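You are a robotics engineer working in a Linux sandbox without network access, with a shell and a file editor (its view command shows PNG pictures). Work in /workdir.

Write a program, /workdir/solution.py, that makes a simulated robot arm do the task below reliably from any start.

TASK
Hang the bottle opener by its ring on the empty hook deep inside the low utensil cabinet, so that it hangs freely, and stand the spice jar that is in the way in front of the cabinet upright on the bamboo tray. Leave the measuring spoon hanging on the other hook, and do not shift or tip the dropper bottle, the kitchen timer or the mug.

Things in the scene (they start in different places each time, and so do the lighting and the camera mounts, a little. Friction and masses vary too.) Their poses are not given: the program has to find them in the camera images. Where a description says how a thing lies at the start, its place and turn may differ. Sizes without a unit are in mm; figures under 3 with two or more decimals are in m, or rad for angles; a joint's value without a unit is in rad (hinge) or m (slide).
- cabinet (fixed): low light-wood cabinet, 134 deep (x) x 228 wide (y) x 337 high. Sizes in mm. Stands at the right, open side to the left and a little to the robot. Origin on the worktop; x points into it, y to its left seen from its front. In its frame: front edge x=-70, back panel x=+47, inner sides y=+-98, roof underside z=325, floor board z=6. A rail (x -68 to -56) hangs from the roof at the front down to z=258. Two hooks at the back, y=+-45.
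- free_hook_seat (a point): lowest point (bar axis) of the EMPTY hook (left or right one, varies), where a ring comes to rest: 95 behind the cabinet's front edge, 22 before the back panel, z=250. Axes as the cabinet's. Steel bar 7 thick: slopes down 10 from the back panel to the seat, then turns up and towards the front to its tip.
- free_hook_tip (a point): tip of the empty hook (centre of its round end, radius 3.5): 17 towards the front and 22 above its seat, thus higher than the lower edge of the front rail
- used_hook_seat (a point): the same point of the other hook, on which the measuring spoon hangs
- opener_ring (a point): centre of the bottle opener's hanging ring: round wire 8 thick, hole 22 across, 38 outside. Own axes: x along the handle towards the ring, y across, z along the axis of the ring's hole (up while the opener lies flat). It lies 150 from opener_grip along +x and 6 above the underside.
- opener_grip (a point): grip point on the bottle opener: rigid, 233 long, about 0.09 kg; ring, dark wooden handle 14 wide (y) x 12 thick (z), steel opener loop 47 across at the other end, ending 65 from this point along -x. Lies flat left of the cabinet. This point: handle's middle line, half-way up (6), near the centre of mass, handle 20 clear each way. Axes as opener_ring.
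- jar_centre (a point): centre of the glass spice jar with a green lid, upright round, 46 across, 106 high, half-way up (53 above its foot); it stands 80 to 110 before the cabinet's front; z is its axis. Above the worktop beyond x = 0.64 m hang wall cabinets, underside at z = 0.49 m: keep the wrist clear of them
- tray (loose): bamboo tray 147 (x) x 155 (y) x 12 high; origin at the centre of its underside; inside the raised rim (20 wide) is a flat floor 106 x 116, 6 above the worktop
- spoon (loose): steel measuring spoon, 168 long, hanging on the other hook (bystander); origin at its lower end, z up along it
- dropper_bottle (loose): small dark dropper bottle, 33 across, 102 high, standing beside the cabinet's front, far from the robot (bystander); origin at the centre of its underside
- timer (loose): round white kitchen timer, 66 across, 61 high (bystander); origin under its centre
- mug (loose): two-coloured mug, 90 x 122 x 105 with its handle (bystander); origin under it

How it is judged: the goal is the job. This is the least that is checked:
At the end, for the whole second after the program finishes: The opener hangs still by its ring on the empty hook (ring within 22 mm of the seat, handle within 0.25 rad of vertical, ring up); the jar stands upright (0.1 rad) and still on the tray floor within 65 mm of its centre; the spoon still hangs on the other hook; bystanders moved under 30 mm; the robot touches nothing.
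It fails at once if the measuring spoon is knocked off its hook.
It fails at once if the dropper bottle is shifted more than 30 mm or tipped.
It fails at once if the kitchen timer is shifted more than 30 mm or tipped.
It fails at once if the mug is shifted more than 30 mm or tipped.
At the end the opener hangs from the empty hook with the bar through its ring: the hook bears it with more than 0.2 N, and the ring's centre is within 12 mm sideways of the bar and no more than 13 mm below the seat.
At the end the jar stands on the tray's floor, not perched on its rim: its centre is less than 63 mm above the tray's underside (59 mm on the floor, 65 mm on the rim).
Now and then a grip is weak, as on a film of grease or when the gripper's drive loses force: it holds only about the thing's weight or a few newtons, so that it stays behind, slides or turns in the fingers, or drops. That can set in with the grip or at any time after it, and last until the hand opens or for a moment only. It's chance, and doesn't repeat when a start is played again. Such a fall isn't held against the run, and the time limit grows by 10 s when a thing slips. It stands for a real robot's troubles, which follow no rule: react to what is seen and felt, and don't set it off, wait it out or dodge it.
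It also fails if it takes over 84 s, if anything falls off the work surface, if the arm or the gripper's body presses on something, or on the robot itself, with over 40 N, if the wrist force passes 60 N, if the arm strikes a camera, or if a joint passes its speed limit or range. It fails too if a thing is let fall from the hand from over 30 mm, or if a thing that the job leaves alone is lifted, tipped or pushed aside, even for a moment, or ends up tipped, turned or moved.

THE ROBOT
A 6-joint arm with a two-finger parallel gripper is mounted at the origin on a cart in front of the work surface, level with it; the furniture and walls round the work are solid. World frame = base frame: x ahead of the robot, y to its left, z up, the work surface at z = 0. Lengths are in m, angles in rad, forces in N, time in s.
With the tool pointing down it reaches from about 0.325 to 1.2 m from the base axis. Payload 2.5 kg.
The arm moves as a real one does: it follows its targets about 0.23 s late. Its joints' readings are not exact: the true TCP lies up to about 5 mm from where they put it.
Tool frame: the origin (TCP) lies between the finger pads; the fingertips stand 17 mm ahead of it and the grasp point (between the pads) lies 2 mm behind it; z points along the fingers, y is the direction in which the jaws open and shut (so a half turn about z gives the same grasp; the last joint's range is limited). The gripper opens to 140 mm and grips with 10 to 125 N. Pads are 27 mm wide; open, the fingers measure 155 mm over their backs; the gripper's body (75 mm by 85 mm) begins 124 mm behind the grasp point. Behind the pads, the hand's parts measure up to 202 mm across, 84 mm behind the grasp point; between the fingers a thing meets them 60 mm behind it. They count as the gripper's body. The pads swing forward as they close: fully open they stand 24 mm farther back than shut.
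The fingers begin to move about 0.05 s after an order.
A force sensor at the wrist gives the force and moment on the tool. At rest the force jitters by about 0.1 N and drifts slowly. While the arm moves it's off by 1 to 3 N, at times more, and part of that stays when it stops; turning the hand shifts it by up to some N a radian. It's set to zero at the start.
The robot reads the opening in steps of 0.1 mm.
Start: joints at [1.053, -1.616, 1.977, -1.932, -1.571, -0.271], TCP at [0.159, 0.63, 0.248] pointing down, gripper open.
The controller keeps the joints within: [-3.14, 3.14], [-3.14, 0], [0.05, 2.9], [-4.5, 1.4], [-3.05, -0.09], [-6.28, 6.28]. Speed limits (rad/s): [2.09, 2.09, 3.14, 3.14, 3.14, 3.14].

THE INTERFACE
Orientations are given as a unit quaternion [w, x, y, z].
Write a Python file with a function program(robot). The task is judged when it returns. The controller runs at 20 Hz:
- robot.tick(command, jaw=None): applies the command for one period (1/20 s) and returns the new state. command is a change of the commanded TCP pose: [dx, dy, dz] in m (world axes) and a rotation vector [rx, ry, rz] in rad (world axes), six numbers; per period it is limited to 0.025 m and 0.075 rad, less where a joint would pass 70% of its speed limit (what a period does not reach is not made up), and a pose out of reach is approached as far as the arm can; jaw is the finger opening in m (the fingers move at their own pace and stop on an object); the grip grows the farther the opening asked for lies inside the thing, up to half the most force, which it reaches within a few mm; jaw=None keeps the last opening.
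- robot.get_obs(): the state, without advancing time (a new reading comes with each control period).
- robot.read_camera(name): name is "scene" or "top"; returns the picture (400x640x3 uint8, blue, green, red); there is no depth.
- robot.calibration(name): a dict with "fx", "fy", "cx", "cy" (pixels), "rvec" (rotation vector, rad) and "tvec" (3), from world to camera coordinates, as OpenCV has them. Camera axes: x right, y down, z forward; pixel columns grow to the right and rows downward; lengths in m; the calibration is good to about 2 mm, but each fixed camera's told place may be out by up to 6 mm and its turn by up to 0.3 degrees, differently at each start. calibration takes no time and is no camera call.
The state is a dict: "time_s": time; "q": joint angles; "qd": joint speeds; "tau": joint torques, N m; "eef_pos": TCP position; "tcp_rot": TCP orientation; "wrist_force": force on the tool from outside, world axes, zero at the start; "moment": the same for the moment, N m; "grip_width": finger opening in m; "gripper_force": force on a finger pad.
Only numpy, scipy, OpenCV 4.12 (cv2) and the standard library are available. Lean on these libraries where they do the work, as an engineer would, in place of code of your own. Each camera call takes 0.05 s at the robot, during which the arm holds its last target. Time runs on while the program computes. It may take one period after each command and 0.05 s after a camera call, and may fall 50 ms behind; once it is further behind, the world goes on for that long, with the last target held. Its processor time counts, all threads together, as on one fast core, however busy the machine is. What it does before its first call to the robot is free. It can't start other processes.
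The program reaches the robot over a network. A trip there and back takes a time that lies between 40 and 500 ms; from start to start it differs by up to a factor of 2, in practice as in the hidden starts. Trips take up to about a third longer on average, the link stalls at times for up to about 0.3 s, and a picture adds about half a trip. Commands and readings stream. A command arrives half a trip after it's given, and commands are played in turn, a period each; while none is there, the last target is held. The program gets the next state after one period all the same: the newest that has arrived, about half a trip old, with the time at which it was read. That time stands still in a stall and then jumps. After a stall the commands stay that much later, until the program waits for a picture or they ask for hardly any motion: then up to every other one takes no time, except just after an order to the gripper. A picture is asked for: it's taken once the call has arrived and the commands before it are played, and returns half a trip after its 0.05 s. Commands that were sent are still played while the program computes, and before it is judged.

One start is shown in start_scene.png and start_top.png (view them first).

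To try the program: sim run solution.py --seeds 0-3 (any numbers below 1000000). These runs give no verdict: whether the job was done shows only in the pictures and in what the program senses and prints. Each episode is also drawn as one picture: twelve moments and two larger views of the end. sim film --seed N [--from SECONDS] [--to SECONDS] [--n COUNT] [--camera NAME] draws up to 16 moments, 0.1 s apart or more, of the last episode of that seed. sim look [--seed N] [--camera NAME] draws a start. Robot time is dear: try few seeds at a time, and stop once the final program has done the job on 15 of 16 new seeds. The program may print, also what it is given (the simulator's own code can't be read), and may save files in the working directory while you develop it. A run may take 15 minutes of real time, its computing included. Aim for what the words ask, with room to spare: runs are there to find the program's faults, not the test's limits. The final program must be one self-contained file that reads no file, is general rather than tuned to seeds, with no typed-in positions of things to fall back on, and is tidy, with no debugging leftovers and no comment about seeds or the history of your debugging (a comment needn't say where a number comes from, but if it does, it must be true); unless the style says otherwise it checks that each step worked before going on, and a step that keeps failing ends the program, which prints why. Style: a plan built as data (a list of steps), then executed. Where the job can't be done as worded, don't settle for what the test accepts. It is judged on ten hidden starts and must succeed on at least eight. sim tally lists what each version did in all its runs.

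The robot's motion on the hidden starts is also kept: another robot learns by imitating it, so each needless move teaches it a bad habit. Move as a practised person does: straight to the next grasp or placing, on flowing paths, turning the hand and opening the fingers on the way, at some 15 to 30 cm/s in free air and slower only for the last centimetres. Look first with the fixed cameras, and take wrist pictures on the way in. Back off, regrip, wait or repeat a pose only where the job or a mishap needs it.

View /workdir/start_scene.png

View /workdir/start_top.png

```bash
cd /workdir; ls -la; sim --help; nproc; python3 -c "import cv2,scipy,numpy;print(cv2.__version__,scipy.__version__,numpy.__version__)"; pip list 2>/dev/null
```

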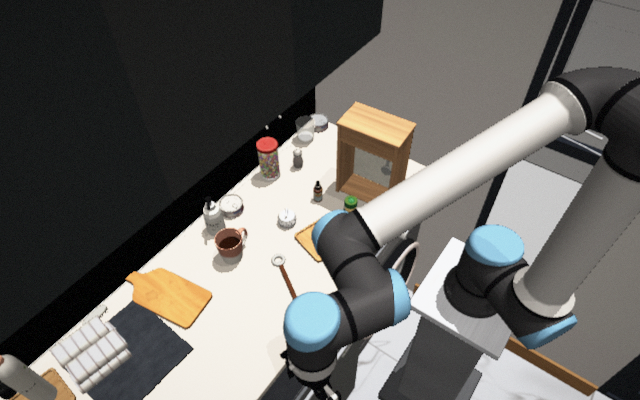

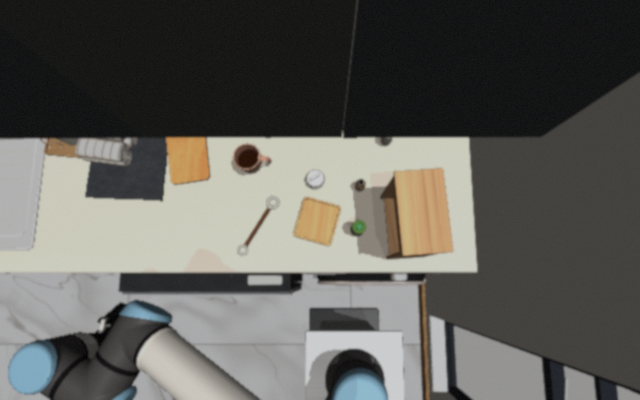

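```text
total 740
drwxr-xr-x  3 agent agent   4096 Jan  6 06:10 .
drwxr-xr-x 23 root  root    4096 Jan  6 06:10 ..
drwxr-xr-x  2 agent agent   4096 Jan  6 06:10 pics
-rw-r--r--  1 agent agent 413705 Jan  1  1970 start_scene.png
-rw-r--r--  1 agent agent 325776 Jan  1  1970 start_top.png
usage: sim [-h] {run,look,film,tally} ...

positional arguments:
  {run,look,film,tally}

options:
  -h, --help            show this help message and exit
4
4.12.0 1.16.1 2.3.5
```

```bash
cd /workdir; for c in run look film tally; do sim $c --help; done; ls pics; sim tally
```

```bash
cd /workdir; python3 -c "
import cv2
a=cv2.imread('start_scene.png');b=cv2.imread('start_top.png');print(a.shape,b.shape)
cv2.imwrite('/tmp/a.png',cv2.resize(a[90:310,240:440],None,fx=5,fy=5,interpolation=cv2.INTER_CUBIC))
cv2.imwrite('/tmp/b.png',cv2.resize(b[130:280,210:480],None,fx=5,fy=5,interpolation=cv2.INTER_CUBIC))
"
```

View /tmp/a.png

View /tmp/b.png

```text
usage: sim run [-h] [--seeds SEEDS] [--film] program

positional arguments:
  program

options:
  -h, --help     show this help message and exit
  --seeds SEEDS
  --film
usage: sim look [-h] [--seed SEED] [--camera CAMERA]

options:
  -h, --help       show this help message and exit
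  --seed SEED
  --camera CAMERA
usage: sim film [-h] [--seed SEED] [--from START] [--to STOP] [--n N]
                [--camera CAMERA]

options:
  -h, --help       show this help message and exit
  --seed SEED
  --from START
  --to STOP
  --n N
  --camera CAMERA
usage: sim tally [-h] [program]

positional arguments:
  program

options:
  -h, --help  show this help message and exit
no runs yet
```

```text
(400, 640, 3) (400, 640, 3)
```

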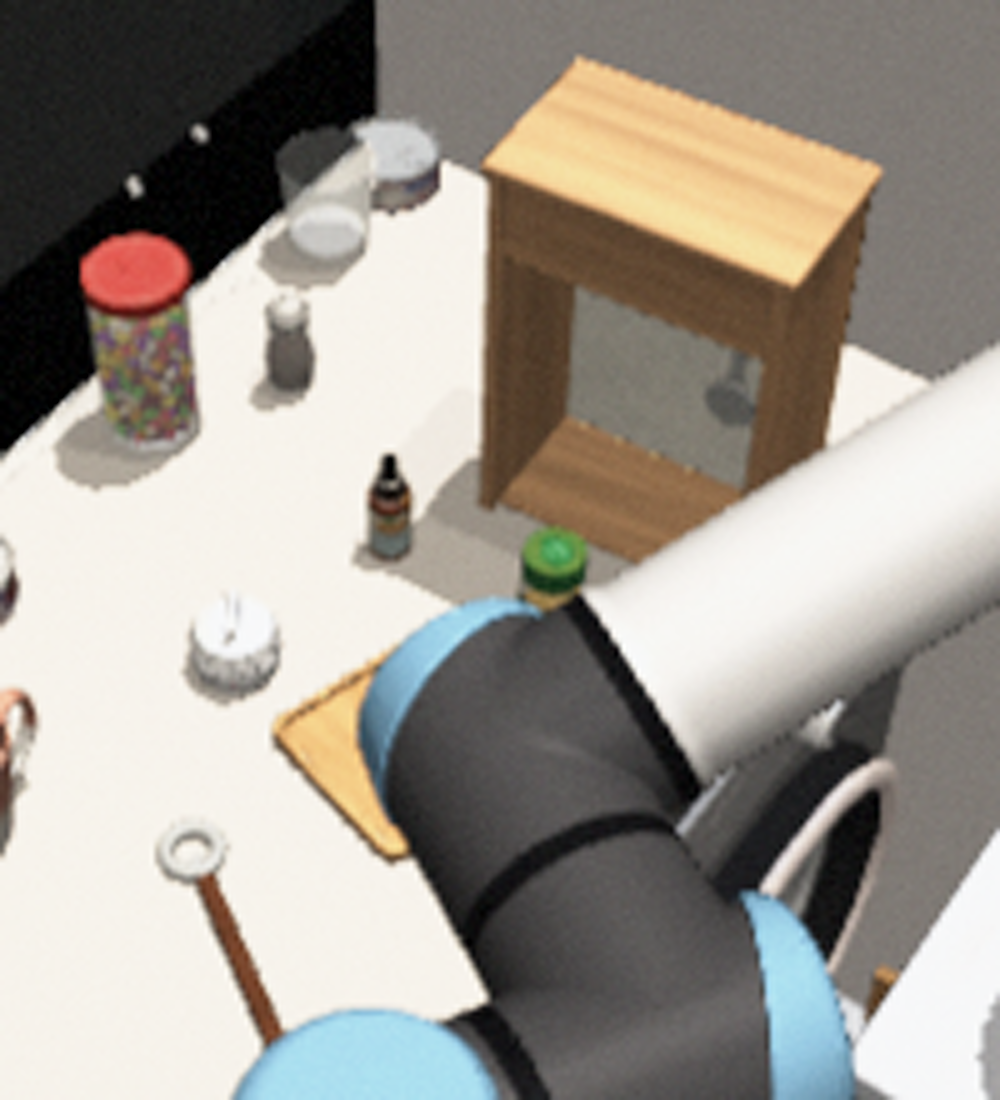

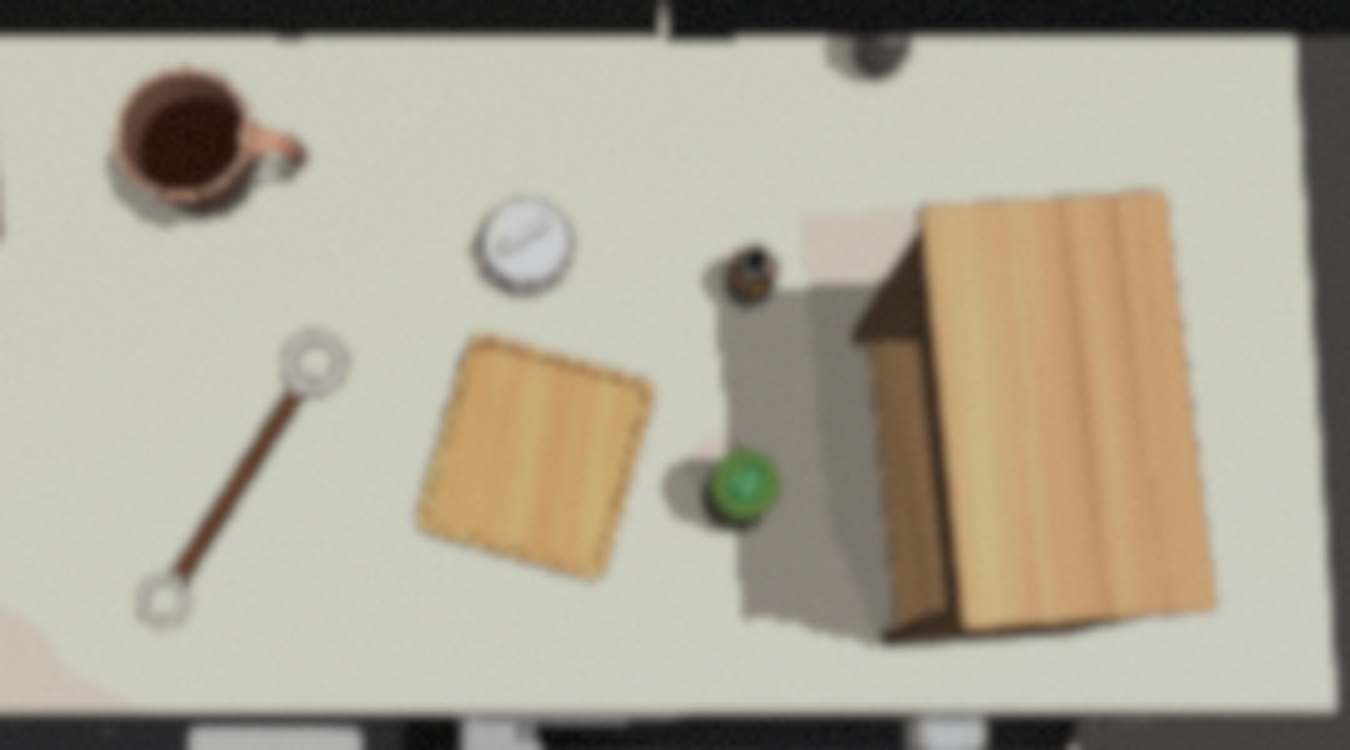

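```bash
cd /workdir; time sim look --seed 1; sim look --seed 1 --camera top;  sim look --seed 1 --camera foo; ls -la pics
```

```text
picture: /workdir/pics/look_1.png
picture: /workdir/pics/look_2.png
total 728
drwxr-xr-x 2 agent agent   4096 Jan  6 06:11 .
drwxr-xr-x 3 agent agent   4096 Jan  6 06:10 ..
-rw-r--r-- 1 agent agent 406050 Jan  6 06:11 look_1.png
-rw-r--r-- 1 agent agent 327606 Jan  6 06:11 look_2.png

real	0m7.140s
user	0m0.047s
sys	0m0.013s
refused: cameras: scene, top
```

```bash
cd /workdir; mkdir -p dev/looks; cp pics/look_1.png dev/looks/s1_scene.png; cp pics/look_2.png dev/looks/s1_top.png
for s in 0 2 3 4 5 6 7 8 9 10 11; do for c in scene top; do p=$(sim look --seed $s --camera $c | sed 's/picture: //'); mv $p dev/looks/s${s}_$c.png; done; done
python3 -c "
import cv2,numpy as np
for c,sl in (('scene',np.s_[70:330,200:470]),('top',np.s_[110:300,180:500])):
    ims=[cv2.resize(cv2.imread(f'dev/looks/s{s}_{c}.png')[sl],None,fx=1.8,fy=1.8,interpolation=cv2.INTER_CUBIC) for s in range(12)]
    n=4 if c=='scene' else 3
    cv2.imwrite(f'/tmp/{c}.png',np.vstack([np.hstack(ims[i:i+n]) for i in range(0,12,n)]))
"
```

View /tmp/scene.png

View /tmp/top.png

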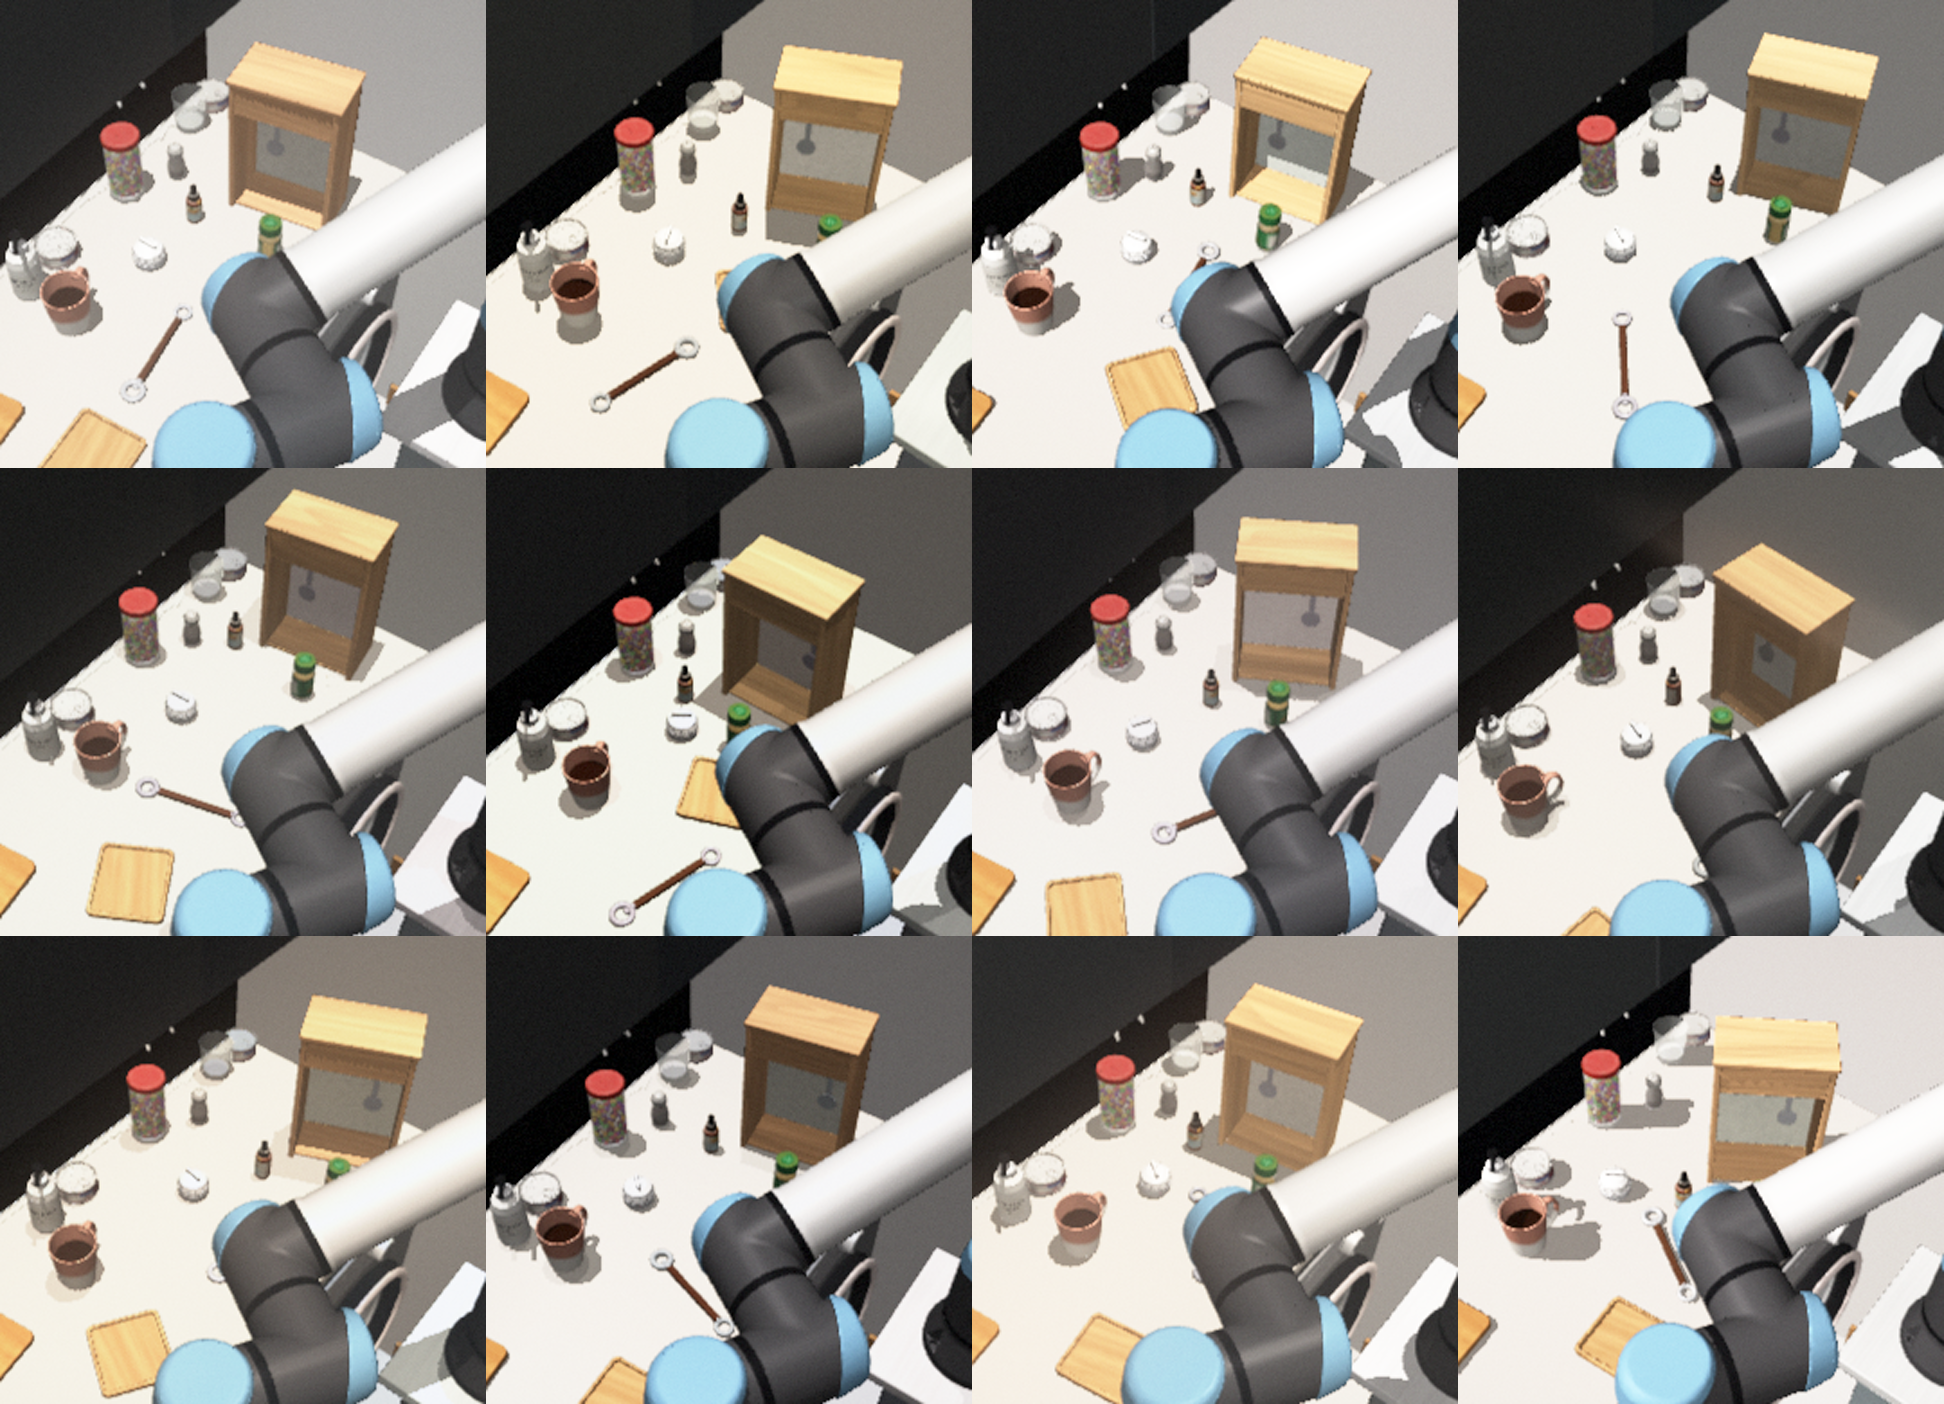

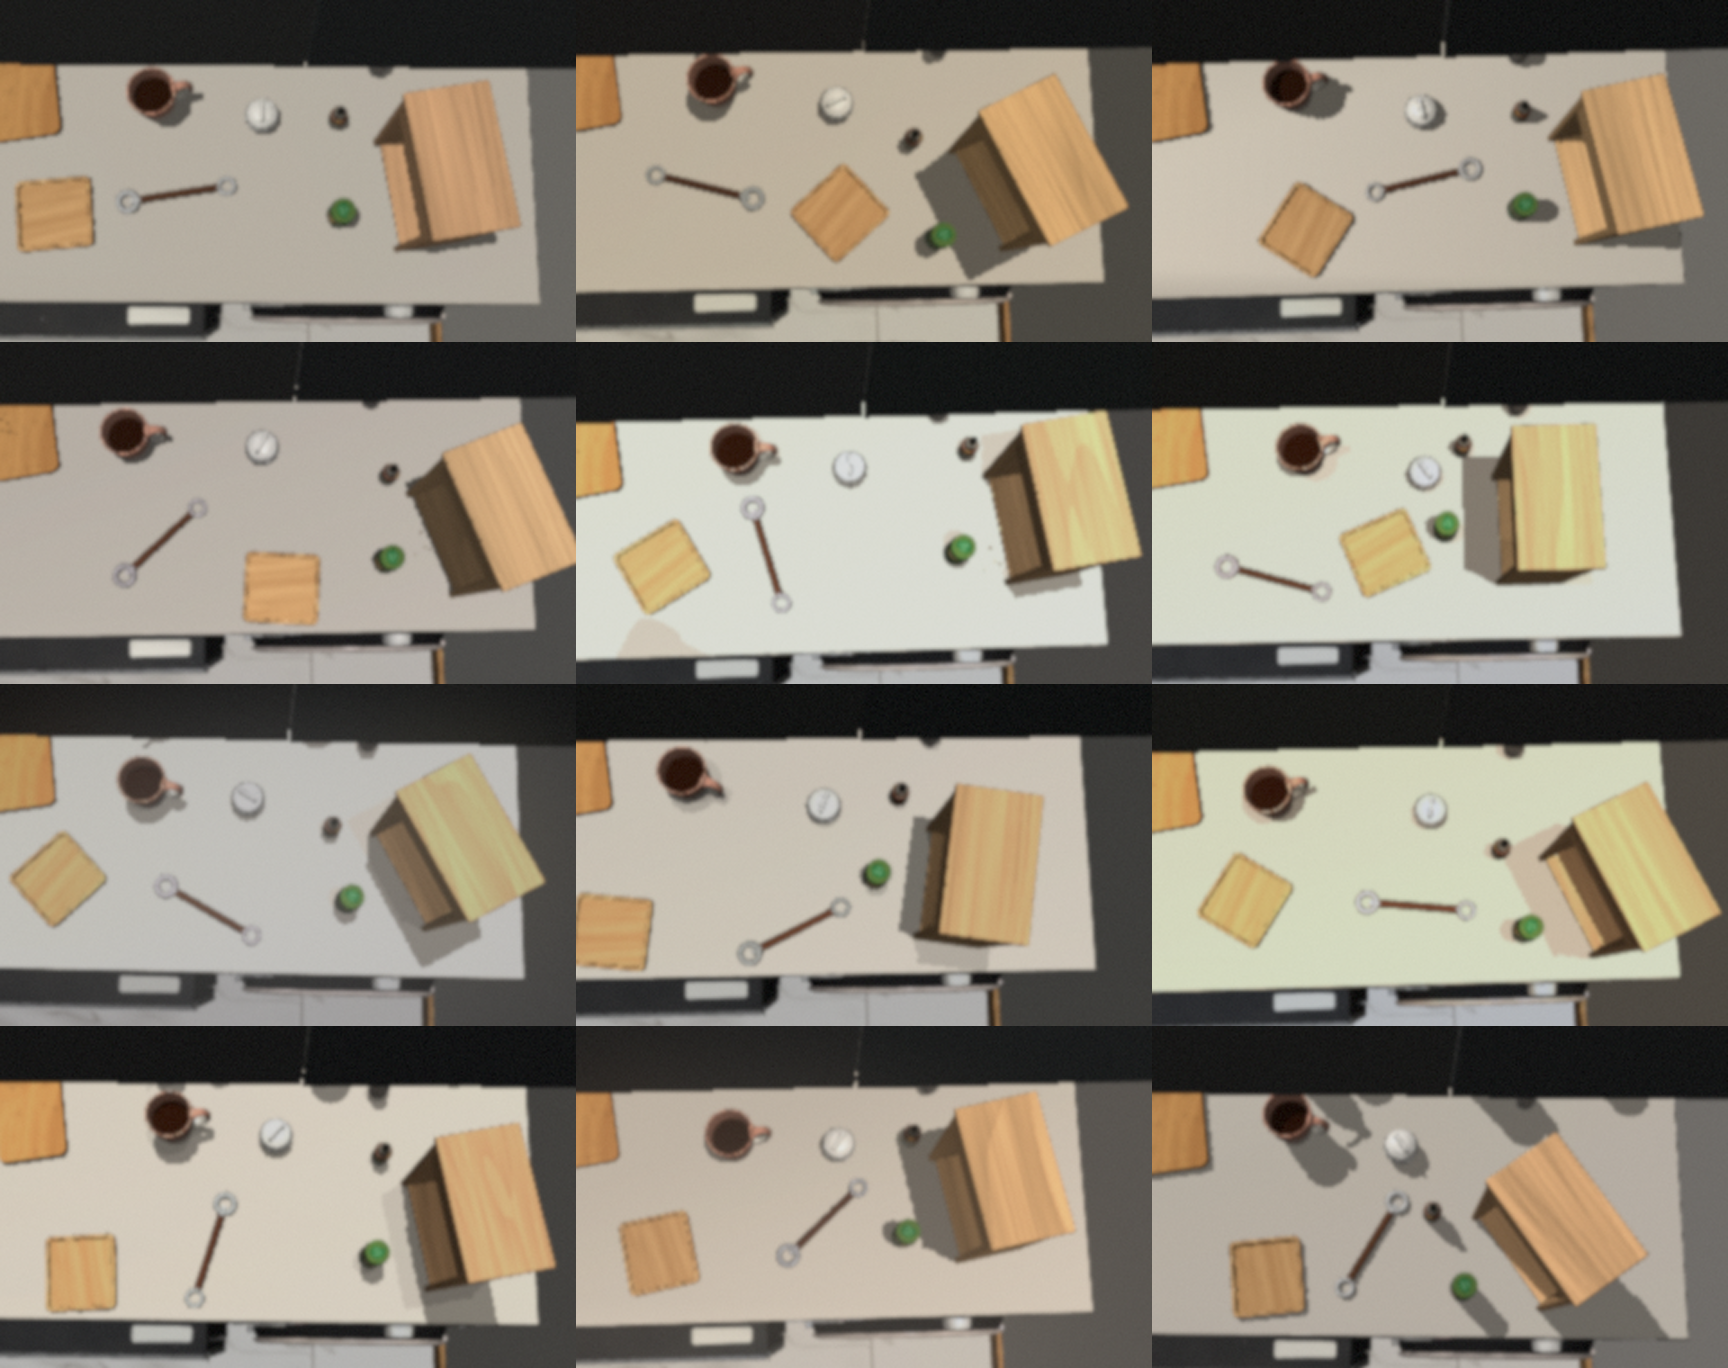

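```bash
cd /workdir; mkdir -p dev/data; cat > dev/capture.py <<'E'
import pickle, time, os
import numpy as np
def program(robot):
    o=robot.get_obs()
    d={'obs':o}
    for n in ('top','scene'):
        d['cal_'+n]=robot.calibration(n)
        d[n]=robot.read_camera(n)
    o2=robot.get_obs()
    d['obs2']=o2
    print(os.getcwd(), o2['time_s'])
    pickle.dump(d,open('/workdir/dev/data/cap_%d.pkl'%time.time_ns(),'wb'))
    print(o,d['cal_top'],d['cal_scene'])
E
time sim run dev/capture.py --seeds 0; ls dev/data
```

```text
seed 0: ran (1.63 s)
  peaks (forces smoothed over 0.04 s; joint_speed as a share of its limit): {'wrist_N': 0.04, 'joint_speed': 0.0}
  printed:
    /workdir 0.2667
    {'time_s': 0.0, 'q': array([ 1.05298416, -1.61630863,  1.97743031, -1.93189403, -1.57079925,
           -0.27104106]), 'qd': array([ 3.27969270e-04, -2.72318200e-04, -1.00438692e-03,  6.30194256e-05,
           -7.07071628e-04,  2.08403849e-04]), 'tau': array([ 1.39408348e-02, -4.04956121e+01, -4.47036648e+01, -4.29073325e+00,
            3.92858891e-03,  6.47305619e-03]), 'eef_pos': array([0.15880458, 0.63029773, 0.24819847]), 'tcp_rot': array([ 5.92124458e-06,  7.88756665e-01,  6.14705558e-01, -1.05248552e-05]), 'wrist_force': array([0., 0., 0.]), 'moment': array([-3.18166183e-05, -4.47669984e-04,  2.70800229e-04]), 'gripper_force': 0.0, 'grip_width': 0.14005599999999999} {'fx': 426.9054542082291, 'fy': 426.9054542082291, 'cx': 323.67899939320773, 'cy': 200.10708843252246, 'rvec': array([ 2.13339318, -2.12743079,  0.18989282]), 'tvec': array([0.10944983, 0.60186859, 1.38321376])} {'fx': 470.56288181875874, 'fy': 470.56288181875874, 'cx': 317.786935968386, 'cy': 195.99251788937292, 'rvec': array([ 0.82744119, -2.613098  ,  0.97769003]), 'tvec': array([0.49407982, 0.29214544, 1.49634098])}
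1 run
cap_1799216074106771985.pkl

real	0m8.581s
user	0m0.065s
sys	0m0.020s
```

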